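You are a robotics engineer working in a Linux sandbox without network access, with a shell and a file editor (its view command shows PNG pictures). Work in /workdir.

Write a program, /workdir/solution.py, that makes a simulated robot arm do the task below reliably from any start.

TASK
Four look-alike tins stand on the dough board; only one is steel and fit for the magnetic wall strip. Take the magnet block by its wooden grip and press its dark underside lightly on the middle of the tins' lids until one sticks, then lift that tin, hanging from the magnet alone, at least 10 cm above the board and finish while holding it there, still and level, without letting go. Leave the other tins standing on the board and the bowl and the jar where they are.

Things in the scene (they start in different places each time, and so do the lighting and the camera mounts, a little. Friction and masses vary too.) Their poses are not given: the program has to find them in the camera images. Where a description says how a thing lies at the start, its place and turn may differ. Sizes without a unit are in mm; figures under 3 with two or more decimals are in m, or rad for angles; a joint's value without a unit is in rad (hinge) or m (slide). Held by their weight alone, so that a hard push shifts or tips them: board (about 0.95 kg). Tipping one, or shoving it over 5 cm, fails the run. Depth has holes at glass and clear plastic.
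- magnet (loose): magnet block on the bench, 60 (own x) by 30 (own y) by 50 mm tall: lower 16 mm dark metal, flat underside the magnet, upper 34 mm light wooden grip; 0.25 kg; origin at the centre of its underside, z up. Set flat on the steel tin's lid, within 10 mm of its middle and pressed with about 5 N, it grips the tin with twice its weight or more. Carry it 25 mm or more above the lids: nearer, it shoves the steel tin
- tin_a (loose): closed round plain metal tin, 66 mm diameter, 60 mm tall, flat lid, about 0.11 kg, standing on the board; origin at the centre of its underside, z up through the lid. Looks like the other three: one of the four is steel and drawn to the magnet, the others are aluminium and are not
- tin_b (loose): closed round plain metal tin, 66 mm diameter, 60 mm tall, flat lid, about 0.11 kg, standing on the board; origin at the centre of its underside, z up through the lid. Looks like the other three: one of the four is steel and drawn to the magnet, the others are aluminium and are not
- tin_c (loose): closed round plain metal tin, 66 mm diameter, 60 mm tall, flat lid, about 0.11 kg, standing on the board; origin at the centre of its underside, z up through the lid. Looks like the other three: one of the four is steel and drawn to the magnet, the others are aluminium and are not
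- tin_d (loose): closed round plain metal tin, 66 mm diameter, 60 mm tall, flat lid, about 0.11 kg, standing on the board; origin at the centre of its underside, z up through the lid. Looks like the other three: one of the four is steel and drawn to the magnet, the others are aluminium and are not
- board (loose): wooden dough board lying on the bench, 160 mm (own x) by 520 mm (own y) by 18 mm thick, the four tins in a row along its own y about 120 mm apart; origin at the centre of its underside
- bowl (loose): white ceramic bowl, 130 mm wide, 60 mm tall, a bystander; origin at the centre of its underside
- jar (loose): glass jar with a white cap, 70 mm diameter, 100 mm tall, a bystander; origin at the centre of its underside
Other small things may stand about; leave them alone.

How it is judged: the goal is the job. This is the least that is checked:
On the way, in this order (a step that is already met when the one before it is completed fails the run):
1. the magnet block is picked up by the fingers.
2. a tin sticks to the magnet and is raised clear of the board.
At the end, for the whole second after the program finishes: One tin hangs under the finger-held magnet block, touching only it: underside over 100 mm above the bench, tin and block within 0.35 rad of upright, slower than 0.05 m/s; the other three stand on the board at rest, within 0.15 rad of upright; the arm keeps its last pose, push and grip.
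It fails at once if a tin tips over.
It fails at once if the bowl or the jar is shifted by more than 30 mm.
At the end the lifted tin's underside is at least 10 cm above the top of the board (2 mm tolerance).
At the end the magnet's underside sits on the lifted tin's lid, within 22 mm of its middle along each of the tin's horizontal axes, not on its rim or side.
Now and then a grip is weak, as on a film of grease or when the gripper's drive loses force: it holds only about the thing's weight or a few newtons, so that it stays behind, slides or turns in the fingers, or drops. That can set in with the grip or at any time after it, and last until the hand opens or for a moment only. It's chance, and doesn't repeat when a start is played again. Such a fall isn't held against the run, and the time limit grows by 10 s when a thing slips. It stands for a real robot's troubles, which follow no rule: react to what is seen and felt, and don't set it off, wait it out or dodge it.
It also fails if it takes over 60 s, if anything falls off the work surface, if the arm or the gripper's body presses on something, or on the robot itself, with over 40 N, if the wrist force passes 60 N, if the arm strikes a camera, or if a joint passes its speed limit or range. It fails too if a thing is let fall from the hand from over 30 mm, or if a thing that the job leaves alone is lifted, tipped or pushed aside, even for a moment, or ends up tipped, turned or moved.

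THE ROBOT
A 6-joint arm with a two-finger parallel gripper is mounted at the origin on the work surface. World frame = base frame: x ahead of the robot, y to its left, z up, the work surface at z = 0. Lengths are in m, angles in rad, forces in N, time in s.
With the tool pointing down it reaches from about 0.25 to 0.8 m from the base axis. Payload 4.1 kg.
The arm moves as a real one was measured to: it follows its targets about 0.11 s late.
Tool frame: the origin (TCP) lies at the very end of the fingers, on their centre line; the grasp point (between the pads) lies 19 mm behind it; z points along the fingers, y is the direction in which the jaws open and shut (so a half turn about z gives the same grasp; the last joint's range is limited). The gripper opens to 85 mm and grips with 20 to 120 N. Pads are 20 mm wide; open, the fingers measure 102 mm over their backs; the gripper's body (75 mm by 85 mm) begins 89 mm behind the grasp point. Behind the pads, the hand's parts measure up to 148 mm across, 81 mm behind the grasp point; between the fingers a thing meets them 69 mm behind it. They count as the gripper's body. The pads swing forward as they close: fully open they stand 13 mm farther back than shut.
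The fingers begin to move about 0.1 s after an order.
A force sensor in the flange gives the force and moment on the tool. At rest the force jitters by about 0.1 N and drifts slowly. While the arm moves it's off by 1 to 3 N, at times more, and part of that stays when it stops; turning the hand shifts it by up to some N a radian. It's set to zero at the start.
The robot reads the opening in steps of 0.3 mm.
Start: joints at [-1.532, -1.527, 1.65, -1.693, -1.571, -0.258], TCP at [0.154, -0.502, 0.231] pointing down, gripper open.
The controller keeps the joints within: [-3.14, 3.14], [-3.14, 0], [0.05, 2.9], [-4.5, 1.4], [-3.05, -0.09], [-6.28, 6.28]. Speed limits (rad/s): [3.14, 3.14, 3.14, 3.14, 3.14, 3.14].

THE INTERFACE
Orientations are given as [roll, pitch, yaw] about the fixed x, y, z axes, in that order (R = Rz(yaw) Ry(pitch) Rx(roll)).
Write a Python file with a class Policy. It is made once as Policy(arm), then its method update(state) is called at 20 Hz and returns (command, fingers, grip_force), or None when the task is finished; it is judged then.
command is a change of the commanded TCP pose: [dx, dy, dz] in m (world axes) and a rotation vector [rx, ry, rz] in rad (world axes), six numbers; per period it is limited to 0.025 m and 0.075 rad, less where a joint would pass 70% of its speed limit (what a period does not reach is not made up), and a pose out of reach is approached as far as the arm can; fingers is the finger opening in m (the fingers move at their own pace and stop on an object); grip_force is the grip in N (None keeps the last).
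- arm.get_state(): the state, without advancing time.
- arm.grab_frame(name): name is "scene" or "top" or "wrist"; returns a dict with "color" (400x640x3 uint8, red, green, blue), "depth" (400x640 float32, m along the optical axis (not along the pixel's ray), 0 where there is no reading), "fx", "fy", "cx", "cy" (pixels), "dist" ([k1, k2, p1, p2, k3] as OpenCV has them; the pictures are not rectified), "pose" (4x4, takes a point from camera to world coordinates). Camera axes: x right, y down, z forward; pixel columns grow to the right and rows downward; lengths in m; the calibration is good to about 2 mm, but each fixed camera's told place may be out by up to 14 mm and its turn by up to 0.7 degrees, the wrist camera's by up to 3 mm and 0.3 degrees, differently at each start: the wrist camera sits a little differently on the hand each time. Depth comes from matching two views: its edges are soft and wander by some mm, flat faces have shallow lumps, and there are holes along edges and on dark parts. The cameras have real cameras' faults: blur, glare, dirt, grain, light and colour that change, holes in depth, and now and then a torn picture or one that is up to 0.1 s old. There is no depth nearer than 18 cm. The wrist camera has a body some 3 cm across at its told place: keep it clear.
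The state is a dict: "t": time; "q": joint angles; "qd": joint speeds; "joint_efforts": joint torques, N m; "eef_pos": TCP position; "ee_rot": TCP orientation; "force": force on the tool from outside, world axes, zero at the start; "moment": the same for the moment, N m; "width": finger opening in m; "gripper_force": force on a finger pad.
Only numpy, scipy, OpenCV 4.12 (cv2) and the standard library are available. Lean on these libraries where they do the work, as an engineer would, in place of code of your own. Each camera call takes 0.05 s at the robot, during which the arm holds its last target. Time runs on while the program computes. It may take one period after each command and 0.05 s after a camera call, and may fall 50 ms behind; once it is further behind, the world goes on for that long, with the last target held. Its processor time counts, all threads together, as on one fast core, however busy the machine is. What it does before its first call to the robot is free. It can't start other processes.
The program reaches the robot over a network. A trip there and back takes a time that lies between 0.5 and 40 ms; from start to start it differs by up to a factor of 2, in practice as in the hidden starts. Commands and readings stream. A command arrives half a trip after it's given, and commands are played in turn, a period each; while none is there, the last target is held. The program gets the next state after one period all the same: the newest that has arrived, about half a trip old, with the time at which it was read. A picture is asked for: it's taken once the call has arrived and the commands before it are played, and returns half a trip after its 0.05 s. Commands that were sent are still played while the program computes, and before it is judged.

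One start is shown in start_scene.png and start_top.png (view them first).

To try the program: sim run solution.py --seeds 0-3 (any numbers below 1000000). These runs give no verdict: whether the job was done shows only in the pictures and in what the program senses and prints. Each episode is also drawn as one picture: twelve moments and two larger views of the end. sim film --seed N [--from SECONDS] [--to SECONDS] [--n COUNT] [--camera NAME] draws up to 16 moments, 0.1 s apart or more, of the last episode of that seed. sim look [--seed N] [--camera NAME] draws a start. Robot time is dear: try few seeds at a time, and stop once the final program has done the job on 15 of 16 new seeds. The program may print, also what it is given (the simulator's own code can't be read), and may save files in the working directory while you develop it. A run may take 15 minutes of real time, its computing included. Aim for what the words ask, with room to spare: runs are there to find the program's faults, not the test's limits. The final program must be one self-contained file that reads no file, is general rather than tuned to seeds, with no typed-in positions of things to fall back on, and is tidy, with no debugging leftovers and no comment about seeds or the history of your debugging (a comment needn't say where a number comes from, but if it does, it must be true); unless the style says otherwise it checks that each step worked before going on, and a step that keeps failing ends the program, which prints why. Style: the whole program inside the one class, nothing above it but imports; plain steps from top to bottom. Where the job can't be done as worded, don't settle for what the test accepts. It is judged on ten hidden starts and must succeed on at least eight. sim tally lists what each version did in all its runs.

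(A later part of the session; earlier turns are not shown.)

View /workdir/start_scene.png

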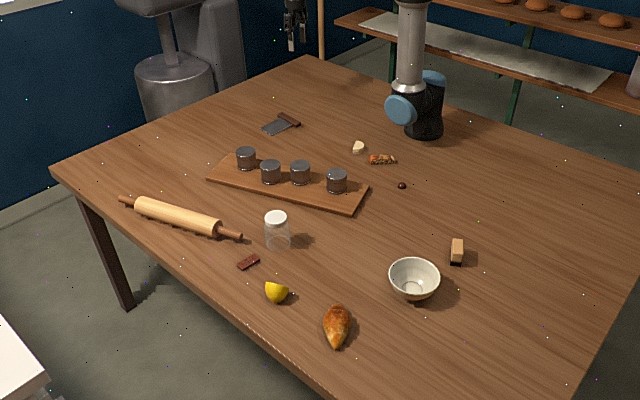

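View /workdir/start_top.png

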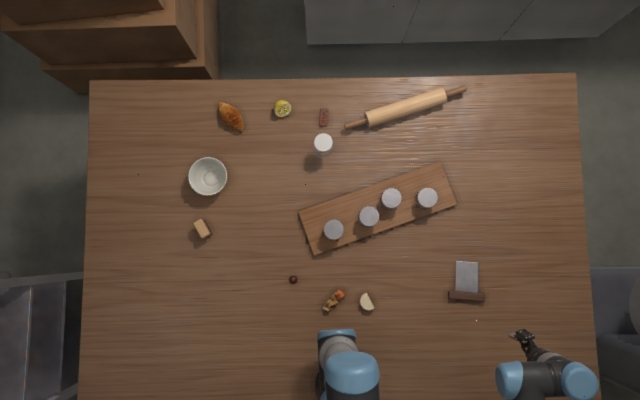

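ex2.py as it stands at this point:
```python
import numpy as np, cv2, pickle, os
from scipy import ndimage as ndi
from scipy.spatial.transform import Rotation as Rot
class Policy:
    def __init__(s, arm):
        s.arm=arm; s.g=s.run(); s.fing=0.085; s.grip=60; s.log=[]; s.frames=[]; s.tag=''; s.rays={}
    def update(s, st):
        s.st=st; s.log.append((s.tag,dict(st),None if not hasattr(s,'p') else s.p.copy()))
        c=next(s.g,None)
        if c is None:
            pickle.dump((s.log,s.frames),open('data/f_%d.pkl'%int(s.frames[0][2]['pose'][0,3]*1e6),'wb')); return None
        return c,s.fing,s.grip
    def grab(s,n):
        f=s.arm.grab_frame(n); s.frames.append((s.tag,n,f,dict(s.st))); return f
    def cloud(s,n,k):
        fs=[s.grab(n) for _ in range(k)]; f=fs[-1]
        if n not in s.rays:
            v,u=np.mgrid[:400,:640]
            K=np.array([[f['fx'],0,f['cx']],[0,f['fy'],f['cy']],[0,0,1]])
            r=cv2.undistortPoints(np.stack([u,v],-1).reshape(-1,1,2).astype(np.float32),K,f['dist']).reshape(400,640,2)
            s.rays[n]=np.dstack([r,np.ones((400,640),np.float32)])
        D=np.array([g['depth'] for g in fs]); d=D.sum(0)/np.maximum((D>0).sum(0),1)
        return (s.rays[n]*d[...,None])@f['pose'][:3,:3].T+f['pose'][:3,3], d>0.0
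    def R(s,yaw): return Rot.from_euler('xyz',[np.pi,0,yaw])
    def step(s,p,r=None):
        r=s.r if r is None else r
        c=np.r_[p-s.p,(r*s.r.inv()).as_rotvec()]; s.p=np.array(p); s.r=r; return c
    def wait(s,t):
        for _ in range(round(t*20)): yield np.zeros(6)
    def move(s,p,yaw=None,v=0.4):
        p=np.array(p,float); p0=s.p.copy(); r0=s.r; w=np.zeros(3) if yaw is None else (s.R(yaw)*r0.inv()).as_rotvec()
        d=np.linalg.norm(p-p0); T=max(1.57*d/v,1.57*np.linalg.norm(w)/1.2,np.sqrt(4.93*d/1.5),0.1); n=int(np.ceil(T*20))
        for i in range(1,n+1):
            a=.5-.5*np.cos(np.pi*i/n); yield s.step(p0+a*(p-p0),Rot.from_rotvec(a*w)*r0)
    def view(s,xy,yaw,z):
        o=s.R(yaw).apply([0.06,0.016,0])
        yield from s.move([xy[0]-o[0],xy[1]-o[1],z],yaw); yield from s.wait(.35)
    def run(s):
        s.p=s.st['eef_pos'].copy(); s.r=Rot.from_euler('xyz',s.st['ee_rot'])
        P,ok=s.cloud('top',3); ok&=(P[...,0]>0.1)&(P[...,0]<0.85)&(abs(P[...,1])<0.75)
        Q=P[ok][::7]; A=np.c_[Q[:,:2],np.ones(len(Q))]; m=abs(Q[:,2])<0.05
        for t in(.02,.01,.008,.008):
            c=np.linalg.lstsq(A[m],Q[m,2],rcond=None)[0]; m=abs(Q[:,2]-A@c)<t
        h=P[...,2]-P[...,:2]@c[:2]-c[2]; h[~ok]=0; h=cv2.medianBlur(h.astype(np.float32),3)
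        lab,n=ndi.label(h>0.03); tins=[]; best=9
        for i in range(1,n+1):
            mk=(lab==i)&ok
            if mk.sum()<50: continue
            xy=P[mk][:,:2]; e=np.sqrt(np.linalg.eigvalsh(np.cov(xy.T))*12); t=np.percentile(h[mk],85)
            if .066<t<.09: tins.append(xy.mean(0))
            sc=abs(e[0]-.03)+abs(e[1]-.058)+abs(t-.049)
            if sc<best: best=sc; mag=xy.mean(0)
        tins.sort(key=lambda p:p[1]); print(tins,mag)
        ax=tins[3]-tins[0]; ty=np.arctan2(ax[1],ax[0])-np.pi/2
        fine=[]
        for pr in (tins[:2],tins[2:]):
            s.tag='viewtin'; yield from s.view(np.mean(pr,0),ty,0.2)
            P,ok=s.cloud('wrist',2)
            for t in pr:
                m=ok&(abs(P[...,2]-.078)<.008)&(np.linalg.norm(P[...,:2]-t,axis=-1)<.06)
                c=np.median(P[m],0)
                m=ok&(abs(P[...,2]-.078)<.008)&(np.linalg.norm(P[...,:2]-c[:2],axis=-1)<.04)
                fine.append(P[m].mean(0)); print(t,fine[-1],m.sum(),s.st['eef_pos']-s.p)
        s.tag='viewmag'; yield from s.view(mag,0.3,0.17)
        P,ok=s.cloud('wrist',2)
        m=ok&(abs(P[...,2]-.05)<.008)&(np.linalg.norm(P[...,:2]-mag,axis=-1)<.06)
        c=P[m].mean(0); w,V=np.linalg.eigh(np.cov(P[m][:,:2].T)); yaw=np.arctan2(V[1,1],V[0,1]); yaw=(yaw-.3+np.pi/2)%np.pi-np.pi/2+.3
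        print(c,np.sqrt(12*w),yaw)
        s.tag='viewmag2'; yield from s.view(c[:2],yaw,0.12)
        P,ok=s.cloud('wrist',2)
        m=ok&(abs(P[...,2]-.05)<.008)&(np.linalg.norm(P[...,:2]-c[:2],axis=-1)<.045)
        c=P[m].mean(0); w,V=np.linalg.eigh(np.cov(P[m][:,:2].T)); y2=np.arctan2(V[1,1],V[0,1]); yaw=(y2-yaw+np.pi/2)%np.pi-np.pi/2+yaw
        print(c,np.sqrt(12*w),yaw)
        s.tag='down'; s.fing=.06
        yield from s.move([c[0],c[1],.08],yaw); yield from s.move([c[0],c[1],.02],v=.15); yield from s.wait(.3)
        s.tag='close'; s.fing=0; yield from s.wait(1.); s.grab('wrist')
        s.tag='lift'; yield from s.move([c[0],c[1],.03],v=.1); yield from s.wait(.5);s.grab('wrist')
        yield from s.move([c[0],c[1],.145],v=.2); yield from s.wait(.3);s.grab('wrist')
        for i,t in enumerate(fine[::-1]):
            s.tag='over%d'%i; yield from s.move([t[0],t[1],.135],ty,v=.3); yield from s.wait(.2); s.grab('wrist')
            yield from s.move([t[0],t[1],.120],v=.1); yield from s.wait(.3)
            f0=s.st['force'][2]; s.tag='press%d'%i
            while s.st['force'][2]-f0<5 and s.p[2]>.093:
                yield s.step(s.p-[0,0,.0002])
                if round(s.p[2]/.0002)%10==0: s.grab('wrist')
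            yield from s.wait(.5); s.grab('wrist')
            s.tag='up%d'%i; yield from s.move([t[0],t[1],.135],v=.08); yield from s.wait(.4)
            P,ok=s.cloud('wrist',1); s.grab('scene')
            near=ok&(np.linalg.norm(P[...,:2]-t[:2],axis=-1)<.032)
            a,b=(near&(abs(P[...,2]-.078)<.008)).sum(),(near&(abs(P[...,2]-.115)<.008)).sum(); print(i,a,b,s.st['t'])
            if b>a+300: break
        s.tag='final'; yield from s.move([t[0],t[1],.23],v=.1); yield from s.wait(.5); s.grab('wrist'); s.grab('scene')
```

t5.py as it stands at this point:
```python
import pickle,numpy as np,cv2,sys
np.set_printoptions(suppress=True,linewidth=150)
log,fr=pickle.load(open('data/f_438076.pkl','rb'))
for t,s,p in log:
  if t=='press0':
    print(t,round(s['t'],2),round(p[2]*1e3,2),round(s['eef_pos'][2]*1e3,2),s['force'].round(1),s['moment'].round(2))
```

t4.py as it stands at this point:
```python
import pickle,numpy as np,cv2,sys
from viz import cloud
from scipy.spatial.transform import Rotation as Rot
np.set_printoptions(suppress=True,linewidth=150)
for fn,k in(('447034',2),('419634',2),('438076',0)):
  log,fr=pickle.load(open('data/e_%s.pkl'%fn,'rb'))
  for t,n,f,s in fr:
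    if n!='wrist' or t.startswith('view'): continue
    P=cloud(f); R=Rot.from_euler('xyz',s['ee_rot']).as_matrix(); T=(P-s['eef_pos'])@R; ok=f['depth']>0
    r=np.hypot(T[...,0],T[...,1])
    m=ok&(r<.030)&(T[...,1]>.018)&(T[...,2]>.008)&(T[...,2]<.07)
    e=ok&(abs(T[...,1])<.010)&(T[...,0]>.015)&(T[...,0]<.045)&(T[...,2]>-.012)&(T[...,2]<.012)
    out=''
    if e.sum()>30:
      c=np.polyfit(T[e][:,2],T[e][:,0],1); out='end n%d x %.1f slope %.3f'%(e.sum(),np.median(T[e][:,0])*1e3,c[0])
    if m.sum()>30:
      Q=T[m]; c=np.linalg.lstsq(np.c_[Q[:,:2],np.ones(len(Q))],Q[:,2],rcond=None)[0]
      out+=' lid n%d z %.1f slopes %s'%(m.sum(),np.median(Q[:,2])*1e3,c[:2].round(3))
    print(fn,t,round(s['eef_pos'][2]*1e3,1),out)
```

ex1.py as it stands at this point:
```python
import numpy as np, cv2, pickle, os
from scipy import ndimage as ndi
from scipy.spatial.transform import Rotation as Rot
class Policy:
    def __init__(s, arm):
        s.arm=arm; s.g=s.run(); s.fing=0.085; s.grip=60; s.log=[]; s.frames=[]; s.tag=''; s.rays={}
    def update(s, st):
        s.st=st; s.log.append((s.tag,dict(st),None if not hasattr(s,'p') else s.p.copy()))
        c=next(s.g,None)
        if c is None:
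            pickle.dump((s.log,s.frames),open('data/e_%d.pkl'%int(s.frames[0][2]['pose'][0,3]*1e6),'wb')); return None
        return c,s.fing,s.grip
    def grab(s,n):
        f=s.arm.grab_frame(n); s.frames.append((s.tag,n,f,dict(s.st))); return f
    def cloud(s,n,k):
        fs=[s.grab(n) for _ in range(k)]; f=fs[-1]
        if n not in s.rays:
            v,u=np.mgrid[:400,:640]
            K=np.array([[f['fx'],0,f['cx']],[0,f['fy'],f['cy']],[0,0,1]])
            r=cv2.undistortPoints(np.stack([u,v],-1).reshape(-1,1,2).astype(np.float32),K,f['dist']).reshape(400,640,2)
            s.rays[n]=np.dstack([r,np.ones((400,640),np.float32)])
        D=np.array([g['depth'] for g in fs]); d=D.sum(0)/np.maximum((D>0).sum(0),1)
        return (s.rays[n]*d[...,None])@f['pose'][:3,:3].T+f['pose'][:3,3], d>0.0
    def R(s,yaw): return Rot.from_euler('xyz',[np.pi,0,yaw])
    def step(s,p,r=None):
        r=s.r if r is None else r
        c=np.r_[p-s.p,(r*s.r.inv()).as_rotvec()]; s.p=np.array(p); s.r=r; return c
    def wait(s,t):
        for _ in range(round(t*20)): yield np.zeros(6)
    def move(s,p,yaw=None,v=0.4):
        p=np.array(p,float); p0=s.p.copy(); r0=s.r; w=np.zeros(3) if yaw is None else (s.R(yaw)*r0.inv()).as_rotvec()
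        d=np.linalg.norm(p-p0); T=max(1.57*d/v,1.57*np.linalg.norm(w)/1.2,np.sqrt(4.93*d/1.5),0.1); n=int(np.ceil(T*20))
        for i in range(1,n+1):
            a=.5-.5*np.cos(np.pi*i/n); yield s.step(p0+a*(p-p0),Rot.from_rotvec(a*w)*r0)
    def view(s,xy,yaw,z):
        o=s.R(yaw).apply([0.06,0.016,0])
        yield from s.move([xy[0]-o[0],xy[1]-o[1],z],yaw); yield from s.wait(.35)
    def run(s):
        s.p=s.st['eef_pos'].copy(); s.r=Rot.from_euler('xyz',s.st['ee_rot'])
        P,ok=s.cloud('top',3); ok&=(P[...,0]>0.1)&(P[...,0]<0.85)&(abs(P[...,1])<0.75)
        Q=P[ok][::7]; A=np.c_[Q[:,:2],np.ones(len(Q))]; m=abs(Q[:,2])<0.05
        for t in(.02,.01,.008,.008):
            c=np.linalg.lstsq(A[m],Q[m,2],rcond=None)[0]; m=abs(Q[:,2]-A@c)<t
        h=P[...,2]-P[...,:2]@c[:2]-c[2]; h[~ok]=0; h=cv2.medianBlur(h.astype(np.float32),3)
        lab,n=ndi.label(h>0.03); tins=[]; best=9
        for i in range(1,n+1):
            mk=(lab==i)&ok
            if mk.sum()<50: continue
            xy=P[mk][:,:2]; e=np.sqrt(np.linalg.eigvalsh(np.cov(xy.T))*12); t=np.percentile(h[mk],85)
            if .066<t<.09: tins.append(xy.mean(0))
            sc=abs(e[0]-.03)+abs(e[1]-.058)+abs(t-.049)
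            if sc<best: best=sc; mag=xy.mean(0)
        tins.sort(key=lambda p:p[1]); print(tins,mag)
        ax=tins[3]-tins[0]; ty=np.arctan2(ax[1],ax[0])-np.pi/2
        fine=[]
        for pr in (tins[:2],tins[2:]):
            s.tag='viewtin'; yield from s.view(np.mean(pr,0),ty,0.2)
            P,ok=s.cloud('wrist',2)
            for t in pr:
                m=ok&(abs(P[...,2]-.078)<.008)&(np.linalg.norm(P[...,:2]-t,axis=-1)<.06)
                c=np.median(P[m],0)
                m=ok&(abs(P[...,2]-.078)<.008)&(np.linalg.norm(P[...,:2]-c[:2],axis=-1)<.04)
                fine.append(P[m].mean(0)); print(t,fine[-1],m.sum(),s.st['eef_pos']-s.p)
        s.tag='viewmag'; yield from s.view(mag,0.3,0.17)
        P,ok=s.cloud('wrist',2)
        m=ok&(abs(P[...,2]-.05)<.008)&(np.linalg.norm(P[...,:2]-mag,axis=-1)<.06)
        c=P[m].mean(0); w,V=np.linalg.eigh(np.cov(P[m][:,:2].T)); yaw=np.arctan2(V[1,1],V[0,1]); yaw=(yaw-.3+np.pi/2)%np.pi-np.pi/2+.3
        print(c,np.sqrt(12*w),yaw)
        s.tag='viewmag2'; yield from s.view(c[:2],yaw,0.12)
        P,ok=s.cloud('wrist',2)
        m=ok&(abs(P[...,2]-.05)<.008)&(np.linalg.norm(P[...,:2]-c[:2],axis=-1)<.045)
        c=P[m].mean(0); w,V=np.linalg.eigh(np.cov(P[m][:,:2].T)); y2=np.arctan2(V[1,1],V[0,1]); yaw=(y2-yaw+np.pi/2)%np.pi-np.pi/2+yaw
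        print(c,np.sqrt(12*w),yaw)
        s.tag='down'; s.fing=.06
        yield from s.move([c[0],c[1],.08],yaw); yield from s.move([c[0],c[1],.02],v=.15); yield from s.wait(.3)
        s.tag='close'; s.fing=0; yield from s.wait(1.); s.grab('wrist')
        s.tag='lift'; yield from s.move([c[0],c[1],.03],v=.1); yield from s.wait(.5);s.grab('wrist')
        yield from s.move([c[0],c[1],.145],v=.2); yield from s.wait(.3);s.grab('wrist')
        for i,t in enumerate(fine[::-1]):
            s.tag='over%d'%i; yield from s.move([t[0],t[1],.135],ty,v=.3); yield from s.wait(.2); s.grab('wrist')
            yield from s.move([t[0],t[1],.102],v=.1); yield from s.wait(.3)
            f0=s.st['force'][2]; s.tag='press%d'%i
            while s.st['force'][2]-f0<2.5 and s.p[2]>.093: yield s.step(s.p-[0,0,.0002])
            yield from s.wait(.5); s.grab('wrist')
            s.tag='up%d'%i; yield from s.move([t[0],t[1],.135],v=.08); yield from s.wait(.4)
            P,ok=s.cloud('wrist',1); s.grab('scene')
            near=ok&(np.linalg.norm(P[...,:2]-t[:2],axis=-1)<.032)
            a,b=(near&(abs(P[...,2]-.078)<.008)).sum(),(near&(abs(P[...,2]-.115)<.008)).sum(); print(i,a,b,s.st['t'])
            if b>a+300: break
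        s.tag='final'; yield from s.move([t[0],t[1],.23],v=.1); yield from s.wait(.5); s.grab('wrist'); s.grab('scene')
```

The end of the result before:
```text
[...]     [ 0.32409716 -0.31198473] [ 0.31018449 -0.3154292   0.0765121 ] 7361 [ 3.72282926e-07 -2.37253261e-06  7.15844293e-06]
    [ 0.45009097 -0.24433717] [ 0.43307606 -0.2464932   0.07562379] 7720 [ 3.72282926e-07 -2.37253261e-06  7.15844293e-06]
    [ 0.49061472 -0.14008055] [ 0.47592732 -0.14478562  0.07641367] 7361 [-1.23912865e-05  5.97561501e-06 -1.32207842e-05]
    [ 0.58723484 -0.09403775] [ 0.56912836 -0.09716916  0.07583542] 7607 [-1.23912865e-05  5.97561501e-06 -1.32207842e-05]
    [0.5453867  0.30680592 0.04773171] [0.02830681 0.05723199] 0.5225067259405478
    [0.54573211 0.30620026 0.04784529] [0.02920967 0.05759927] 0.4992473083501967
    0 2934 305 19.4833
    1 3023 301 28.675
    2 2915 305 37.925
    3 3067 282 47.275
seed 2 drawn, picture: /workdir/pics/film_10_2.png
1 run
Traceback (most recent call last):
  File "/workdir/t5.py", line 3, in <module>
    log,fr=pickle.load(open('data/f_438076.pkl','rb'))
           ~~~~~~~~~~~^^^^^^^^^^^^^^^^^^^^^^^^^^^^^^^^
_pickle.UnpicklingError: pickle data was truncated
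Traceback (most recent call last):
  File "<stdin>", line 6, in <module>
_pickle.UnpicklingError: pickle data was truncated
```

```bash
cd /workdir; rm data/f_*; python3 - <<'E'
s=open('ex2.py').read()
s=s.replace("enumerate(fine[::-1])","enumerate([fine[3],fine[3]])").replace("-f0<5 and","-f0<(5,14)[i] and").replace("%10==0","%20==0").replace("; s.grab('scene')","")
open('ex2.py','w').write(s)
E
sim run ex2.py --seeds 2; sed -i "s/if t=='press0'/if t in('press0','press1') or (t[:2]=='up' and p[2]<.125)/" t5.py
python3 t5.py; sed -e "s/(('447034',2),('419634',2),('438076',0))/(('438076',0),)/; s/e_%s/f_%s/" t4.py | python3 -
```

```text
seed 2: ran (29.5 s)
  peaks (forces smoothed over 0.04 s; joint_speed as a share of its limit): {'wrist_N': 12.08, 'joint_speed': 0.27}
  printed:
    [array([ 0.32409716, -0.31198473]), array([ 0.45009097, -0.24433717]), array([ 0.49061472, -0.14008055]), array([ 0.58723484, -0.09403775])] [0.56306294 0.30762927]
    [ 0.32409716 -0.31198473] [ 0.31018449 -0.3154292   0.0765121 ] 7361 [ 3.72282926e-07 -2.37253261e-06  7.15844293e-06]
    [ 0.45009097 -0.24433717] [ 0.43307606 -0.2464932   0.07562379] 7720 [ 3.72282926e-07 -2.37253261e-06  7.15844293e-06]
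    [ 0.49061472 -0.14008055] [ 0.47592732 -0.14478562  0.07641367] 7361 [-1.23912865e-05  5.97561501e-06 -1.32207842e-05]
    [ 0.58723484 -0.09403775] [ 0.56912836 -0.09716916  0.07583542] 7607 [-1.23912865e-05  5.97561501e-06 -1.32207842e-05]
    [0.5453867  0.30680592 0.04773171] [0.02830681 0.05723199] 0.5225067259405478
    [0.54573211 0.30620026 0.04784529] [0.02920967 0.05759927] 0.4992473083501967
    0 2948 304 19.2667
    1 353 666 26.0917
seed 2 drawn, picture: /workdir/pics/film_11_2.png
1 run
press0 13.85 119.8 119.76 [ 1.1  0.2 -2.5] [-0.01  0.01  0.01]
press0 13.9 119.6 119.7 [ 1.5  0.6 -2.7] [-0.01  0.01  0.01]
press0 13.95 119.4 119.55 [ 1.1  0.5 -2.8] [-0.01  0.03  0.02]
press0 14.0 119.2 119.38 [ 0.9  0.3 -3. ] [-0.01 -0.02  0.  ]
press0 14.05 119.0 119.18 [ 1.2  0.7 -2.7] [-0.01  0.01  0.01]
press0 14.1 118.8 118.98 [ 1.1  0.4 -2.6] [-0.01 -0.01 -0.01]
press0 14.15 118.6 118.78 [ 1.1  0.6 -2.5] [-0.01  0.02 -0.01]
press0 14.2 118.4 118.58 [ 1.   0.4 -2.5] [-0.    0.01 -0.  ]
press0 14.25 118.2 118.38 [ 1.2  0.5 -2.6] [ 0.01  0.   -0.  ]
press0 14.3 118.0 118.18 [ 1.   0.9 -2.3] [ 0.    0.01 -0.01]
press0 14.35 117.8 117.98 [ 0.6  0.6 -2.4] [-0.01 -0.   -0.  ]
press0 14.4 117.6 117.79 [ 0.8  0.5 -2.3] [-0.01  0.01  0.  ]
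press0 14.45 117.4 117.59 [ 0.8  0.6 -2.4] [-0.02  0.01  0.  ]
press0 14.5 117.2 117.38 [ 0.6  0.1 -2.4] [-0.02  0.   -0.01]
press0 14.55 117.0 117.18 [ 0.5  0.6 -2.5] [-0.01  0.02  0.  ]
press0 14.6 116.8 116.98 [ 0.8  0.9 -2.1] [-0.02  0.02 -0.01]
press0 14.65 116.6 116.78 [ 1.   0.5 -2. ] [-0.02  0.   -0.  ]
press0 14.7 116.4 116.59 [ 0.9  0.4 -2.3] [-0.01  0.    0.01]
press0 14.75 116.2 116.38 [ 1.1  0.4 -2.5] [-0.01  0.01  0.01]
press0 14.8 116.0 116.19 [ 0.2  0.5 -2.7] [-0.02  0.02  0.  ]
press0 14.91 115.8 115.83 [ 0.3  0.4 -2.3] [-0.01  0.   -0.01]
press0 14.96 115.6 115.72 [ 0.3  0.5 -2.4] [-0.02  0.01  0.01]
press0 15.01 115.4 115.56 [ 0.3  0.7 -2.1] [-0.03  0.   -0.01]
press0 15.06 115.2 115.38 [ 0.   0.9 -2.1] [-0.02  0.01 -0.02]
press0 15.11 115.0 115.18 [-0.4  1.  -2.3] [-0.01 -0.01 -0.01]
press0 15.16 114.8 114.99 [-0.5  1.  -2.1] [-0.01  0.01 -0.01]
press0 15.21 114.6 114.79 [-0.2  0.8 -2.1] [-0.02  0.   -0.02]
press0 15.26 114.4 114.59 [-0.1  0.7 -2.2] [-0.01 -0.   -0.  ]
press0 15.31 114.2 114.38 [ 0.3  0.8 -2.2] [-0.01  0.01 -0.01]
press0 15.36 114.0 114.18 [ 0.1  0.9 -1.9] [-0.01  0.01 -0.  ]
press0 15.41 113.8 113.99 [ 0.6  0.6 -1.7] [-0.01  0.01 -0.  ]
press0 15.46 113.6 113.79 [ 0.3  0.8 -1.7] [-0.03  0.02 -0.  ]
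press0 15.51 113.4 113.59 [ 0.   1.2 -1.3] [-0.03  0.01 -0.02]
press0 15.56 113.2 113.39 [-0.3  0.8 -1.4] [-0.01  0.03 -0.01]
press0 15.61 113.0 113.19 [-0.   1.  -1.4] [-0.01  0.03 -0.  ]
press0 15.66 112.8 112.99 [-0.   0.8 -1.7] [-0.02  0.   -0.02]
press0 15.71 112.6 112.78 [ 0.3  0.4 -1.7] [-0.03  0.02 -0.01]
press0 15.76 112.4 112.59 [-0.1  0.8 -1.7] [-0.02 -0.01 -0.  ]
press0 15.81 112.2 112.39 [ 0.1  0.8 -2.3] [-0.04 -0.   -0.03]
press0 15.86 112.0 112.19 [-0.3  0.9 -1.7] [-0.02  0.   -0.02]
press0 15.96 111.8 111.85 [-0.   1.2 -1.4] [-0.03  0.02 -0.03]
press0 16.01 111.6 111.72 [-0.2  0.7 -1.2] [-0.03 -0.   -0.02]
press0 16.06 111.4 111.56 [-0.3  1.  -1.1] [-0.03  0.01 -0.01]
press0 16.11 111.2 111.38 [-0.6  0.8 -1.2] [-0.03  0.02 -0.02]
press0 16.16 111.0 111.18 [-0.2  0.8 -1.5] [-0.02  0.01 -0.02]
press0 16.21 110.8 110.99 [ 0.5  0.6 -1.5] [-0.01 -0.   -0.02]
press0 16.26 110.6 110.79 [ 0.4  0.4 -2.1] [-0.02  0.01 -0.01]
press0 16.31 110.4 110.59 [ 0.4  0.5 -1.6] [-0.02  0.    0.  ]
press0 16.36 110.2 110.39 [ 0.4  0.5 -2. ] [-0.02  0.01  0.01]
press0 16.41 110.0 110.18 [ 0.4  0.4 -2.2] [-0.02  0.02 -0.01]
press0 16.46 109.8 109.98 [ 0.3  0.7 -2.3] [-0.01  0.01 -0.01]
press0 16.51 109.6 109.79 [ 0.8  0.4 -2. ] [-0.02  0.01 -0.01]
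press0 16.56 109.4 109.59 [ 0.6  0.5 -1.8] [-0.02  0.02 -0.02]
press0 16.61 109.2 109.39 [ 0.2  0.9 -2.1] [-0.02 -0.   -0.02]
press0 16.66 109.0 109.19 [ 0.7  0.7 -2.1] [-0.01 -0.    0.  ]
press0 16.71 108.8 108.99 [ 0.4  0.3 -2.2] [0.   0.01 0.  ]
press0 16.76 108.6 108.79 [ 0.1 -0.2 -2.3] [ 0.    0.01 -0.  ]
press0 16.81 108.4 108.59 [ 0.5 -0.2 -2.4] [-0.01 -0.   -0.01]
press0 16.86 108.2 108.39 [-0.1 -0.3 -2.3] [-0.01  0.    0.01]
press0 16.91 108.0 108.19 [ 0.3 -0.3 -1.7] [-0.01  0.02  0.01]
press0 17.02 107.8 107.88 [ 0.5  0.  -1.6] [ 0.03 -0.02 -0.01]
press0 17.07 107.6 107.8 [ 0.4  0.4 -1.6] [ 0.06 -0.03  0.  ]
press0 17.12 107.4 107.67 [ 0.6  0.6 -0.9] [ 0.07 -0.06  0.01]
press0 17.17 107.2 107.52 [ 0.2  0.4 -0.9] [ 0.12 -0.13  0.01]
press0 17.22 107.0 107.35 [ 0.6  0.6 -0.7] [ 0.13 -0.2  -0.01]
press0 17.27 106.8 107.18 [ 0.8  0.5 -0.3] [ 0.18 -0.22  0.01]
press0 17.32 106.6 107.04 [ 0.8  0.7 -0.3] [ 0.14 -0.25 -0.01]
press0 17.37 106.4 106.81 [ 0.5  0.7 -1.1] [ 0.07 -0.17 -0.  ]
press0 17.42 106.2 106.55 [ 0.6  0.4 -1.6] [ 0.06 -0.19  0.01]
press0 17.47 106.0 106.33 [ 0.6  0.2 -1.8] [ 0.06 -0.22 -0.  ]
press0 17.52 105.8 106.16 [ 1.   0.3 -0.7] [ 0.08 -0.19  0.  ]
press0 17.57 105.6 106.0 [ 0.7  0.5 -0.3] [ 0.09 -0.15  0.01]
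press0 17.62 105.4 105.85 [0.6 0.3 0.8] [ 0.12 -0.08  0.  ]
press0 17.67 105.2 105.71 [0.3 0.4 1.4] [ 0.17 -0.01 -0.  ]
press0 17.72 105.0 105.58 [0.1 0.6 2.6] [0.2  0.09 0.  ]
press0 17.77 105.0 105.44 [-0.1  0.9  3.3] [ 0.2   0.17 -0.01]
press0 17.82 105.0 105.37 [-0.3  0.7  3.8] [ 0.21  0.19 -0.01]
press0 17.87 105.0 105.33 [-0.2  1.   3.9] [0.22 0.18 0.  ]
press0 17.92 105.0 105.32 [-0.7  0.6  4. ] [ 0.21  0.21 -0.01]
press0 17.97 105.0 105.31 [-0.3  0.7  3.8] [ 0.23  0.21 -0.01]
press0 18.02 105.0 105.31 [-0.7  0.8  4. ] [0.21 0.21 0.  ]
press0 18.07 105.0 105.31 [-0.6  0.7  3.9] [ 0.22  0.19 -0.  ]
press0 18.12 105.0 105.31 [-0.4  0.7  3.9] [ 0.21  0.2  -0.02]
press0 18.17 105.0 105.31 [-0.5  0.8  4. ] [ 0.23  0.2  -0.01]
press0 18.22 105.0 105.31 [-0.6  1.   4. ] [ 0.22  0.2  -0.  ]
up0 18.32 105.51 105.33 [-0.1  0.9  3.3] [0.2  0.15 0.01]
up0 18.37 107.01 105.43 [ 0.6  0.7 -0.3] [ 0.13 -0.2  -0.01]
up0 18.42 109.39 105.82 [-0.5  0.  -4.6] [-0.    0.03 -0.01]
up0 18.47 112.5 107.05 [-0.2  0.5 -4. ] [-0.01  0.02 -0.02]
up0 18.52 116.12 109.25 [ 0.2  1.  -5.2] [-0.    0.   -0.01]
up0 18.57 120.0 112.24 [ 0.4  1.2 -3.6] [-0.01 -0.04  0.01]
up0 18.62 123.88 115.72 [-0.4  0.4 -3.3] [-0.02 -0.01 -0.01]
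press1 20.27 119.8 119.76 [-0.4 -0.  -2.7] [-0.   -0.   -0.01]
press1 20.32 119.6 119.7 [-0.4 -0.  -2.5] [-0.01  0.   -0.01]
press1 20.38 119.4 119.55 [-0.2 -0.1 -3.1] [ 0.01 -0.01 -0.01]
press1 20.43 119.2 119.38 [-0.3  0.  -2.4] [-0.   -0.01  0.01]
press1 20.48 119.0 119.18 [ 0.1 -0.1 -2.5] [-0.01  0.   -0.01]
press1 20.52 118.8 118.98 [-0.1 -0.1 -2.9] [ 0.01 -0.01  0.  ]
press1 20.57 118.6 118.79 [ 0.1 -0.  -2.9] [-0.01 -0.01 -0.01]
press1 20.62 118.4 118.59 [-0.2 -0.1 -2.8] [-0.   -0.01  0.  ]
press1 20.68 118.2 118.39 [ 0.1  0.3 -2.7] [-0.01  0.   -0.  ]
press1 20.73 118.0 118.19 [ 0.3  0.1 -2.7] [-0.01  0.    0.  ]
press1 20.77 117.8 117.99 [-0.   0.2 -2.5] [-0.02 -0.    0.  ]
press1 20.82 117.6 117.79 [-0.4  0.1 -2.2] [-0.01  0.   -0.  ]
press1 20.88 117.4 117.58 [ 0.1  0.  -2.5] [-0.01 -0.01 -0.  ]
press1 20.93 117.2 117.39 [-0.   0.5 -2.2] [-0.02  0.   -0.  ]
press1 20.98 117.0 117.19 [ 0.2  0.4 -2.4] [-0.02  0.02  0.01]
press1 21.02 116.8 116.99 [ 0.3  0.9 -2.3] [-0.02 -0.01 -0.01]
press1 21.07 116.6 116.78 [ 0.4  1.  -2.5] [-0.02  0.01  0.01]
press1 21.12 116.4 116.58 [ 0.1  0.7 -2.3] [-0.04 -0.   -0.02]
press1 21.18 116.2 116.38 [-0.1  0.8 -2.1] [-0.02  0.01 -0.01]
press1 21.23 116.0 116.19 [-0.4  0.4 -2.2] [-0.01  0.01  0.  ]
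press1 21.32 115.8 115.85 [ 0.2  0.7 -2.3] [-0.   -0.    0.01]
press1 21.38 115.6 115.72 [ 0.3  0.9 -2.6] [-0.02 -0.   -0.02]
press1 21.43 115.4 115.57 [ 0.3  0.8 -2.5] [-0.01  0.01 -0.  ]
press1 21.48 115.2 115.38 [ 0.2  0.6 -2.2] [-0.01  0.02  0.  ]
press1 21.52 115.0 115.18 [ 0.   0.5 -2.1] [-0.01  0.01  0.01]
press1 21.57 114.8 114.98 [-0.   0.3 -2.4] [-0.02 -0.01 -0.01]
press1 21.62 114.6 114.79 [ 0.4  0.3 -2.2] [-0.02  0.   -0.  ]
press1 21.68 114.4 114.59 [ 0.4  0.3 -1.9] [-0.02 -0.    0.  ]
press1 21.73 114.2 114.39 [ 0.3  0.2 -2. ] [-0.02  0.02 -0.  ]
press1 21.77 114.0 114.19 [ 0.1  0.2 -1.9] [-0.02  0.02 -0.01]
press1 21.82 113.8 113.98 [ 0.5 -0.2 -2.1] [-0.02  0.01  0.  ]
press1 21.88 113.6 113.79 [ 0.7 -0.5 -1.9] [-0.02  0.    0.03]
press1 21.93 113.4 113.59 [ 0.5 -0.2 -2.1] [-0.01  0.03  0.01]
press1 21.98 113.2 113.39 [ 0.6 -0.7 -2. ] [-0.01  0.    0.01]
press1 22.02 113.0 113.19 [ 0.4 -0.9 -2. ] [-0.01  0.01  0.01]
press1 22.07 112.8 112.99 [ 1.  -0.7 -2.6] [-0.01  0.02  0.02]
press1 22.12 112.6 112.79 [ 0.8 -0.1 -1.9] [-0.03  0.01  0.01]
press1 22.18 112.4 112.58 [ 0.7  0.  -1.8] [-0.02  0.01 -0.01]
press1 22.23 112.2 112.39 [ 0.8  0.2 -2. ] [-0.02  0.01 -0.  ]
press1 22.27 112.0 112.19 [ 0.5  0.1 -1.4] [-0.04  0.02  0.02]
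press1 22.38 111.8 111.83 [ 1.   0.  -1.7] [-0.01  0.01  0.  ]
press1 22.43 111.6 111.73 [ 0.3 -0.4 -2. ] [-0.01  0.    0.  ]
press1 22.48 111.4 111.56 [ 0.3 -0.5 -2.3] [-0.01  0.01  0.02]
press1 22.53 111.2 111.38 [ 0.3 -0.5 -2.4] [-0.01  0.02  0.02]
press1 22.58 111.0 111.19 [ 0.3 -0.7 -2.3] [-0.   -0.01  0.03]
press1 22.63 110.8 110.98 [-0.  -0.3 -2.3] [-0.    0.    0.02]
press1 22.68 110.6 110.79 [-0.  -0.2 -2.1] [-0.    0.01  0.03]
press1 22.73 110.4 110.59 [-0.  -0.2 -1.7] [0.01 0.02 0.02]
press1 22.78 110.2 110.39 [-0.3 -0.4 -1.8] [-0.01  0.01 -0.  ]
press1 22.83 110.0 110.19 [-0.4  0.  -2.1] [-0.01  0.01  0.01]
press1 22.88 109.8 109.99 [ 0.3 -0.2 -2.1] [-0.01  0.01  0.02]
press1 22.93 109.6 109.78 [ 0.3 -0.2 -1.7] [-0.02  0.02 -0.01]
press1 22.98 109.4 109.58 [ 0.2  0.3 -1.9] [-0.01  0.    0.01]
press1 23.03 109.2 109.38 [ 0.3  0.1 -1.6] [-0.02  0.01 -0.  ]
press1 23.08 109.0 109.19 [ 0.2  0.2 -1.8] [-0.01  0.01  0.01]
press1 23.13 108.8 108.99 [-0.3 -0.1 -1.3] [-0.02  0.02 -0.01]
press1 23.18 108.6 108.79 [ 0.1  0.2 -1.4] [-0.01  0.03 -0.01]
press1 23.23 108.4 108.59 [ 0.1  0.3 -1.4] [-0.02  0.02 -0.01]
press1 23.28 108.2 108.38 [-0.3  0.2 -1.2] [-0.01  0.01 -0.02]
press1 23.33 108.0 108.18 [-0.   0.4 -1.3] [-0.03  0.01  0.  ]
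press1 23.43 107.8 107.85 [-0.2  0.1 -1.7] [-0.03  0.   -0.01]
press1 23.48 107.6 107.73 [-0.4 -0.1 -1.4] [-0.03  0.01 -0.01]
press1 23.53 107.4 107.57 [-0.   0.  -1.3] [-0.01  0.02 -0.  ]
press1 23.58 107.2 107.4 [-0.4 -0.  -1. ] [0.02 0.07 0.01]
press1 23.63 107.0 107.21 [-0.8  0.4 -0.7] [ 0.05  0.15 -0.01]
press1 23.68 106.8 107.03 [-0.8  0.4 -0.3] [ 0.03  0.22 -0.  ]
press1 23.73 106.6 106.84 [-0.6  0.3 -0.6] [ 0.    0.19 -0.01]
press1 23.78 106.4 106.64 [-1.2  0.  -0.3] [0.   0.19 0.  ]
press1 23.83 106.2 106.44 [-0.8  0.1  0. ] [0.01 0.22 0.  ]
press1 23.88 106.0 106.26 [-0.7  0.1  0.9] [0.03 0.28 0.  ]
press1 23.93 105.8 106.1 [-1.1  0.3  1.1] [ 0.03  0.3  -0.  ]
press1 23.98 105.6 105.95 [-1.4  0.5  1.8] [ 0.07  0.38 -0.  ]
press1 24.03 105.4 105.81 [-1.3  1.   2.5] [0.09 0.44 0.  ]
press1 24.08 105.2 105.66 [-1.3  0.9  4. ] [0.1  0.52 0.  ]
press1 24.13 105.0 105.54 [-1.5  0.9  4.7] [0.12 0.59 0.  ]
press1 24.18 104.8 105.41 [-1.4  1.3  5.7] [ 0.15  0.68 -0.  ]
press1 24.23 104.6 105.28 [-1.6  1.2  6.7] [ 0.19  0.8  -0.02]
press1 24.28 104.4 105.16 [-2.4  0.9  7.7] [ 0.22  0.91 -0.01]
press1 24.33 104.2 105.06 [-2.8  1.1  9.2] [0.26 1.03 0.01]
press1 24.38 104.0 104.94 [-3.2  1.1 10.2] [0.29 1.16 0.01]
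press1 24.48 103.8 104.77 [-3.9  1.3 11.9] [ 0.34  1.33 -0.01]
press1 24.53 103.8 104.7 [-3.4  1.1 12.2] [0.3  1.19 0.01]
press1 24.58 103.8 104.66 [-3.2  0.9 12.5] [ 0.32  1.2  -0.  ]
press1 24.63 103.8 104.64 [-3.5  1.3 12.5] [0.34 1.23 0.01]
press1 24.68 103.8 104.62 [-3.4  1.2 12.4] [0.32 1.22 0.  ]
press1 24.73 103.8 104.62 [-3.4  0.9 12.3] [0.32 1.21 0.01]
press1 24.78 103.8 104.62 [-3.3  0.9 12.6] [0.33 1.21 0.  ]
press1 24.83 103.8 104.62 [-3.2  1.  12.4] [0.32 1.22 0.  ]
press1 24.88 103.8 104.62 [-3.4  1.2 12.5] [0.32 1.24 0.01]
press1 24.93 103.8 104.62 [-3.4  1.  12.5] [0.32 1.22 0.  ]
press1 24.98 103.8 104.62 [-3.4  0.8 12.5] [0.34 1.24 0.01]
up1 25.09 104.25 104.63 [-3.3  0.7 12.2] [ 0.31  1.16 -0.02]
up1 25.14 105.59 104.71 [-1.8  0.9  7.7] [ 0.22  0.79 -0.01]
up1 25.19 107.72 105.0 [ 1.2 -0.1 -3.4] [-0.05 -0.15 -0.01]
up1 25.24 110.54 105.79 [ 0.6  0.2 -4.5] [-0.    0.03 -0.01]
up1 25.29 113.87 107.62 [-0.   0.6 -5.4] [-0.02 -0.01 -0.01]
up1 25.34 117.52 110.24 [ 0.2 -0.6 -5.1] [ 0.   -0.01 -0.  ]
up1 25.39 121.28 113.4 [-0.   0.3 -4.3] [-0.01 -0.   -0.  ]
up1 25.44 124.93 116.9 [-0.4  0.1 -4.4] [-0. -0.  0.]
438076 close 20.5 end n662 x 28.9 slope -0.017 lid n1217 z 22.1 slopes [0.051 0.126]
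438076 lift 29.8 end n656 x 29.0 slope -0.015 lid n1230 z 31.3 slopes [0.058 0.12 ]
438076 lift 144.7 end n664 x 28.7 slope -0.020
438076 over0 134.7 end n669 x 28.8 slope -0.014 lid n1164 z 58.3 slopes [0.092 0.234]
438076 press0 116.2 end n649 x 28.9 slope -0.022 lid n1195 z 39.6 slopes [0.074 0.126]
438076 press0 112.2 end n669 x 28.9 slope -0.021 lid n1229 z 35.5 slopes [0.079 0.136]
438076 press0 108.2 end n656 x 28.9 slope -0.018 lid n1239 z 31.7 slopes [0.053 0.146]
438076 press0 105.3 end n666 x 28.8 slope -0.017 lid n1220 z 28.7 slopes [0.067 0.127]
438076 up0 134.8 end n617 x 28.9 slope -0.034 lid n1144 z 58.3 slopes [0.058 0.118]
438076 over1 134.8 end n644 x 28.7 slope -0.028 lid n1168 z 58.3 slopes [0.105 0.239]
438076 press1 116.2 end n638 x 28.8 slope -0.032 lid n1203 z 39.6 slopes [0.093 0.143]
438076 press1 112.2 end n663 x 28.9 slope -0.018 lid n1206 z 35.6 slopes [0.092 0.174]
438076 press1 108.2 end n669 x 29.0 slope -0.022 lid n1226 z 31.6 slopes [0.073 0.121]
438076 press1 104.9 end n668 x 28.7 slope -0.019 lid n1238 z 28.5 slopes [0.062 0.126]
438076 press1 104.6 end n679 x 28.7 slope -0.015 lid n1225 z 28.2 slopes [0.071 0.101]
438076 up1 134.6 end n669 x 28.8 slope -0.016 lid n1215 z 28.6 slopes [0.1   0.157]
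438076 final 229.6 end n642 x 28.8 slope -0.025 lid n1231 z 28.7 slopes [0.068 0.13 ]
```

```bash
cd /workdir; python3 - <<'E'
s=open('ex1.py').read().replace("data/e_","data/f_")
s=s[:s.index("        for i,t in enumerate(fine[::-1])")]+'''
        t=fine[3]
        yield from s.move([t[0],t[1],.135],ty,v=.3)
        for i,F in enumerate((5,5,10)):
            s.tag='over%d'%i; yield from s.move([t[0],t[1],.112],v=.1); yield from s.wait(.4); s.grab('wrist')
            f0=s.st['force'][2]; s.tag='press%d'%i
            while s.st['force'][2]-f0<2 and s.p[2]>.093: yield s.step(s.p-[0,0,.0002])
            for k in range(110):
                a=.002*np.sin(np.pi*np.clip((k-10)/90,0,1)); ph=k*2*np.pi/16
                dz=np.clip((s.st['force'][2]-f0-F)*.00003,-.0002,.0002)
                yield s.step(np.array([t[0]+a*np.cos(ph),t[1]+a*np.sin(ph),s.p[2]+dz]))
            s.grab('wrist')
            s.tag='up%d'%i; yield from s.move([t[0],t[1],.13],v=.05); yield from s.wait(.4); s.grab('wrist')
'''
open('ex3.py','w').write(s)
E
sim run ex3.py --seeds 2 | head -2; cat > t5.py <<'E'
import pickle,numpy as np,cv2,sys
np.set_printoptions(suppress=True,linewidth=150)
log,fr=pickle.load(open('data/f_438076.pkl','rb'))
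for t,s,p in [l for l in log if l[0][:5]=='press'][::4]:
    print(t,round(s['t'],2),(p*1e3).round(1),round(s['eef_pos'][2]*1e3,2),s['force'].round(1),s['moment'].round(2))
E
python3 t5.py; sed -e "s/(('447034',2),('419634',2),('438076',0))/(('438076',0),)/; s/e_%s/f_%s/" t4.py | python3 -
```

```text
seed 2: ran (41.33 s)
  peaks (forces smoothed over 0.04 s; joint_speed as a share of its limit): {'wrist_N': 11.19, 'joint_speed': 0.27}
press0 13.9 [569.1 -97.2 111.8] 111.76 [ 0.6  0.6 -2.4] [-0.01  0.   -0.01]
press0 14.1 [569.1 -97.2 111. ] 111.18 [ 0.6  0.5 -2.3] [-0.    0.02  0.  ]
press0 14.3 [569.1 -97.2 110.2] 110.39 [ 0.7  0.9 -2.2] [-0.03  0.02 -0.01]
press0 14.5 [569.1 -97.2 109.4] 109.58 [ 0.5  0.1 -2.3] [-0.02  0.01  0.01]
press0 14.7 [569.1 -97.2 108.6] 108.78 [ 0.8  0.4 -2.2] [-0.02  0.01 -0.  ]
press0 14.9 [569.1 -97.2 107.8] 108.0 [ 0.4  0.6 -1.7] [ 0.02  0.   -0.01]
press0 15.1 [569.1 -97.2 107. ] 107.35 [ 0.2  1.6 -0.4] [ 0.12 -0.19 -0.03]
press0 15.3 [569.1 -97.2 106.5] 106.68 [ 0.7  1.  -1.3] [ 0.02 -0.17 -0.02]
press0 15.5 [569.1 -97.2 106.1] 106.25 [0.8 1.3 0.1] [ 0.06 -0.2  -0.  ]
press0 15.7 [569.1 -97.2 105.8] 105.98 [0.7 1.1 1. ] [ 0.11 -0.13 -0.02]
press0 15.9 [569.3 -97.4 105.7] 105.82 [0.1 2.2 1.7] [ 0.27 -0.03 -0.04]
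press0 16.1 [569.5 -96.8 105.6] 105.68 [-1.7  1.3  2.8] [ 0.04  0.53 -0.01]
press0 16.3 [568.6 -96.6 105.6] 105.71 [ 1.2 -0.2  1.2] [-0.27 -0.24 -0.02]
press0 16.5 [568.4 -97.9 105.4] 105.64 [1.8 1.7 2. ] [ 0.38 -0.23 -0.01]
press0 16.7 [570.  -98.1 105.4] 105.53 [-1.2  1.3  3. ] [0.23 0.49 0.  ]
press0 16.9 [570.2 -96.1 105.4] 105.53 [-0.7 -1.7  2.2] [-0.45  0.18 -0.  ]
press0 17.1 [568.  -96.  105.2] 105.51 [1.6 0.1 1.2] [-0.16 -0.44  0.  ]
press0 17.3 [567.9 -98.4 105.1] 105.43 [0.7 2.1 3. ] [ 0.58 -0.17 -0.  ]
press0 17.5 [570.5 -98.5 105.1] 105.33 [-1.1  0.6  2.6] [0.17 0.57 0.  ]
press0 17.7 [570.5 -95.8 105.1] 105.36 [ 0.2 -1.6  1.7] [-0.5   0.08 -0.01]
press0 17.9 [567.7 -95.8 105. ] 105.35 [ 1.3 -0.1  1.9] [-0.12 -0.5   0.01]
press0 18.1 [567.7 -98.6 105. ] 105.31 [0.6 2.4 3.6] [ 0.59 -0.13  0.01]
press0 18.3 [570.5 -98.5 105.2] 105.3 [-1.6  1.6  3.8] [ 0.14  0.57 -0.02]
press0 18.5 [570.4 -95.9 105.2] 105.38 [-0.3 -0.3  1.3] [-0.46  0.05 -0.02]
press0 18.7 [567.9 -95.9 105. ] 105.36 [ 1.8 -0.6  2.1] [-0.1  -0.47  0.  ]
press0 18.9 [568.  -98.3 105. ] 105.31 [0.6 2.8 3.3] [ 0.57 -0.12 -0.01]
press0 19.1 [570.1 -98.2 105.1] 105.29 [-2.3  1.4  3.5] [ 0.19  0.6  -0.01]
press0 19.3 [570.  -96.3 105.1] 105.35 [ 0.1 -0.7  2.1] [-0.5   0.08 -0.02]
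press0 19.5 [568.5 -96.5 105. ] 105.35 [2.1 0.  1.3] [-0.14 -0.45  0.  ]
press0 19.7 [568.6 -97.7 104.9] 105.3 [0.5 1.9 3.3] [ 0.57 -0.23 -0.01]
press0 19.9 [569.4 -97.5 105.1] 105.29 [-1.5  1.7  3.5] [ 0.37  0.53 -0.01]
press0 20.1 [569.2 -97.1 105.1] 105.32 [-1.4 -0.2  2.1] [-0.23  0.5  -0.02]
press0 20.3 [569.1 -97.2 105. ] 105.32 [-0.7 -0.4  2.1] [-0.25  0.18  0.  ]
press0 20.5 [569.1 -97.2 105. ] 105.3 [-0.7 -0.4  2.5] [-0.27  0.24 -0.01]
press1 22.77 [569.1 -97.2 111.8] 111.76 [-0.  -1.1 -2.3] [-0.    0.01  0.01]
press1 22.97 [569.1 -97.2 111. ] 111.19 [ 0.  -0.4 -2.1] [-0.01  0.02 -0.01]
press1 23.17 [569.1 -97.2 110.2] 110.39 [-0.1 -0.5 -1.7] [-0.02  0.03 -0.  ]
press1 23.37 [569.1 -97.2 109.4] 109.59 [-0.3  0.6 -1.2] [-0.01  0.02 -0.  ]
press1 23.57 [569.1 -97.2 108.6] 108.79 [-0.1 -0.3 -1.4] [-0.02  0.01 -0.  ]
press1 23.77 [569.1 -97.2 107.8] 107.99 [-0.6  0.1 -1.4] [-0.02  0.02 -0.01]
press1 23.97 [569.1 -97.2 107. ] 107.2 [-0.3  0.2 -1.2] [-0.03  0.11 -0.01]
press1 24.17 [569.1 -97.2 106.4] 106.48 [-0.1  0.4 -0.3] [-0.04  0.22  0.01]
press1 24.37 [569.1 -97.2 106.1] 106.16 [-0.3  0.1  0.6] [-0.04  0.34  0.02]
press1 24.57 [569.1 -97.2 105.9] 105.97 [-0.6  0.4  1.5] [0.02 0.4  0.02]
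press1 24.77 [569.2 -97.4 105.8] 105.87 [-0.9  0.5  1.8] [0.12 0.4  0.01]
press1 24.97 [569.6 -97.  105.8] 105.8 [-0.8  0.   2.2] [0.01 0.41 0.  ]
press1 25.17 [568.8 -96.5 105.7] 105.79 [ 1.2 -1.1  0.4] [-0.34 -0.1  -0.01]
press1 25.37 [568.2 -97.6 105.4] 105.68 [1.4 0.8 1.1] [ 0.23 -0.35 -0.  ]
press1 25.57 [569.6 -98.3 105.3] 105.51 [-1.2  1.6  3.4] [0.38 0.37 0.  ]
press1 25.77 [570.5 -96.6 105.4] 105.5 [-0.7 -0.9  1.8] [-0.33  0.35 -0.  ]
press1 25.97 [568.5 -95.7 105.2] 105.5 [ 1.4 -0.7  1.8] [-0.28 -0.34  0.02]
press1 26.17 [567.5 -97.8 105.2] 105.47 [1.7 0.6 2.3] [ 0.39 -0.32  0.  ]
press1 26.37 [569.8 -98.9 105.2] 105.41 [-1.9  1.   2.6] [0.33 0.46 0.01]
press1 26.57 [570.9 -96.4 105.2] 105.39 [-1.2 -2.7  1.8] [-0.44  0.31  0.01]
press1 26.77 [568.4 -95.3 105.1] 105.41 [ 1.1 -1.6  2.1] [-0.25 -0.41 -0.  ]
press1 26.97 [567.3 -97.9 105.1] 105.4 [0.9 1.4 2.4] [ 0.42 -0.3   0.01]
press1 27.17 [569.9 -99.  105.1] 105.36 [-1.3  1.2  3.5] [ 0.32  0.51 -0.  ]
press1 27.37 [570.9 -96.4 105.2] 105.39 [-1.7 -0.4  2.2] [-0.46  0.25 -0.02]
press1 27.57 [568.5 -95.5 105.1] 105.41 [ 1.6 -1.3  1.1] [-0.22 -0.4   0.01]
press1 27.77 [567.6 -97.8 105.1] 105.37 [1.2 1.6 2.6] [ 0.44 -0.32  0.01]
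press1 27.97 [569.7 -98.5 105.2] 105.34 [-0.9  1.9  3.9] [ 0.33  0.52 -0.  ]
press1 28.17 [570.3 -96.7 105.2] 105.38 [-0.3 -0.4  2. ] [-0.43  0.3  -0.01]
press1 28.37 [568.7 -96.2 105.1] 105.4 [ 1.8 -1.1  1.8] [-0.25 -0.37 -0.  ]
press1 28.57 [568.4 -97.5 105. ] 105.37 [1.8 0.8 2.5] [ 0.38 -0.37  0.02]
press1 28.77 [569.3 -97.6 105.1] 105.33 [-0.5  1.3  4.3] [0.46 0.43 0.01]
press1 28.97 [569.3 -97.1 105.3] 105.38 [-0.8 -0.4  2.6] [-0.19  0.49 -0.  ]
press1 29.17 [569.1 -97.2 105.2] 105.42 [ 0.4 -0.9  1.8] [-0.31  0.08  0.01]
press1 29.37 [569.1 -97.2 105.2] 105.39 [ 0.3 -1.1  2.3] [-0.33  0.13  0.01]
press1 29.57 [569.1 -97.2 105.2] 105.38 [ 0.1 -1.   2.4] [-0.32  0.13  0.03]
press2 31.82 [569.1 -97.2 111.2] 111.37 [ 0.7  0.8 -2.4] [-0.02 -0.   -0.01]
press2 32.02 [569.1 -97.2 110.4] 110.58 [-0.1  1.1 -2.4] [-0.02 -0.01 -0.  ]
press2 32.23 [569.1 -97.2 109.6] 109.78 [ 0.   0.5 -2.2] [-0.01  0.01 -0.  ]
press2 32.42 [569.1 -97.2 108.8] 108.99 [-0.1  0.2 -2.4] [-0.01  0.   -0.02]
press2 32.62 [569.1 -97.2 108. ] 108.18 [-0.9 -0.4 -2.1] [-0.01  0.01 -0.02]
press2 32.83 [569.1 -97.2 107.2] 107.39 [-0.2  0.2 -2.2] [-0.01 -0.01 -0.01]
press2 33.02 [569.1 -97.2 106.4] 106.59 [-0.4  0.3 -1.4] [-0.01  0.07 -0.  ]
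press2 33.23 [569.1 -97.2 105.6] 105.94 [-1.5  0.2  0.7] [ 0.06  0.32 -0.02]
press2 33.42 [569.1 -97.2 104.9] 105.43 [-2.   0.7  4.1] [ 0.15  0.61 -0.03]
press2 33.62 [569.1 -97.2 104.6] 105.13 [-2.9  0.7  6.3] [ 0.2   0.84 -0.01]
press2 33.83 [569.1 -97.3 104.5] 104.99 [-2.9  1.4  7.4] [0.3  0.87 0.01]
press2 34.02 [569.5 -97.2 104.5] 104.95 [-2.4  0.6  7.2] [ 0.3   0.82 -0.  ]
press2 34.23 [569.1 -96.5 104.4] 104.93 [-2.3 -1.2  6.7] [-0.4   0.72 -0.01]
press2 34.42 [568.2 -97.2 104.2] 104.93 [ 2.7 -0.9  5.4] [-0.3  -0.78  0.02]
press2 34.62 [569.1 -98.3 104. ] 104.81 [0.2 3.6 8.5] [ 1.02 -0.09  0.02]
press2 34.83 [570.5 -97.2 104.1] 104.71 [-3.2  0.3  8.4] [0.06 1.02 0.  ]
press2 35.02 [569.1 -95.6 104.1] 104.77 [ 0.2 -2.2  5.2] [-0.76 -0.25  0.  ]
press2 35.23 [567.4 -97.2 103.8] 104.72 [3.2 1.3 7.2] [ 0.26 -0.89  0.  ]
press2 35.42 [569.1 -99.  103.8] 104.64 [-1.1  3.3 10.4] [1.13 0.39 0.03]
press2 35.62 [571.1 -97.2 104.1] 104.65 [-2.5 -0.4  7.8] [-0.29  0.96  0.  ]
press2 35.83 [569.1 -95.2 104. ] 104.71 [ 2.1 -1.7  6.3] [-0.75 -0.38 -0.  ]
press2 36.02 [567.1 -97.2 103.7] 104.66 [3.  2.1 7.6] [ 0.38 -0.89 -0.01]
press2 36.23 [569.1 -99.1 103.8] 104.59 [-1.7  3.7 10.3] [ 1.09  0.48 -0.  ]
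press2 36.42 [571.  -97.2 104.1] 104.62 [-3.8 -0.6  7.7] [-0.35  0.94 -0.02]
press2 36.62 [569.1 -95.4 103.9] 104.69 [ 1.  -2.6  5.3] [-0.68 -0.43 -0.01]
press2 36.83 [567.5 -97.2 103.7] 104.65 [3.  1.4 7.1] [ 0.38 -0.88 -0.01]
press2 37.02 [569.1 -98.7 103.8] 104.58 [-1.1  3.9 10.9] [1.11 0.46 0.01]
press2 37.23 [570.4 -97.2 104.1] 104.61 [-2.5 -0.   7.8] [-0.23  0.98 -0.02]
press2 37.42 [569.1 -96.1 104. ] 104.7 [ 1.  -0.9  5.5] [-0.75 -0.32 -0.02]
press2 37.62 [568.3 -97.2 103.8] 104.65 [3.3 0.3 7.7] [ 0.16 -0.9   0.01]
press2 37.83 [569.1 -97.7 103.8] 104.61 [ 0.8  3.6 10. ] [ 1.09 -0.03  0.02]
press2 38.02 [569.4 -97.2 104.1] 104.64 [-2.1  1.6  9.2] [0.6  0.79 0.01]
press2 38.23 [569.1 -97.2 104.1] 104.7 [-0.5  0.6  6.8] [ 0.22  0.29 -0.01]
press2 38.42 [569.1 -97.2 104. ] 104.67 [-0.4  0.6  7.7] [ 0.22  0.3  -0.  ]
press2 38.62 [569.1 -97.2 104. ] 104.65 [-0.5  0.4  7.5] [ 0.24  0.32 -0.01]
438076 close 20.5 end n662 x 28.9 slope -0.017 lid n1217 z 22.1 slopes [0.051 0.126]
438076 lift 29.8 end n656 x 29.0 slope -0.015 lid n1230 z 31.3 slopes [0.058 0.12 ]
438076 lift 144.7 end n664 x 28.7 slope -0.020
438076 over0 111.8 end n661 x 29.0 slope -0.020 lid n1220 z 35.2 slopes [0.043 0.102]
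438076 press0 105.3 end n659 x 28.9 slope -0.015 lid n1230 z 28.7 slopes [0.07 0.1 ]
438076 up0 129.8 end n659 x 28.8 slope -0.022 lid n1165 z 53.2 slopes [0.077 0.18 ]
438076 over1 111.8 end n622 x 28.7 slope -0.030 lid n1204 z 35.2 slopes [0.081 0.126]
438076 press1 105.4 end n641 x 28.9 slope -0.026 lid n1231 z 28.9 slopes [0.072 0.143]
438076 up1 129.8 end n663 x 28.8 slope -0.012 lid n1154 z 53.2 slopes [0.067 0.076]
438076 over2 111.8 end n670 x 29.0 slope -0.015 lid n1238 z 35.2 slopes [0.11  0.199]
438076 press2 104.7 end n661 x 28.9 slope -0.018 lid n1227 z 28.1 slopes [0.056 0.101]
438076 up2 129.6 end n661 x 28.8 slope -0.013 lid n1234 z 28.6 slopes [0.053 0.098]
```

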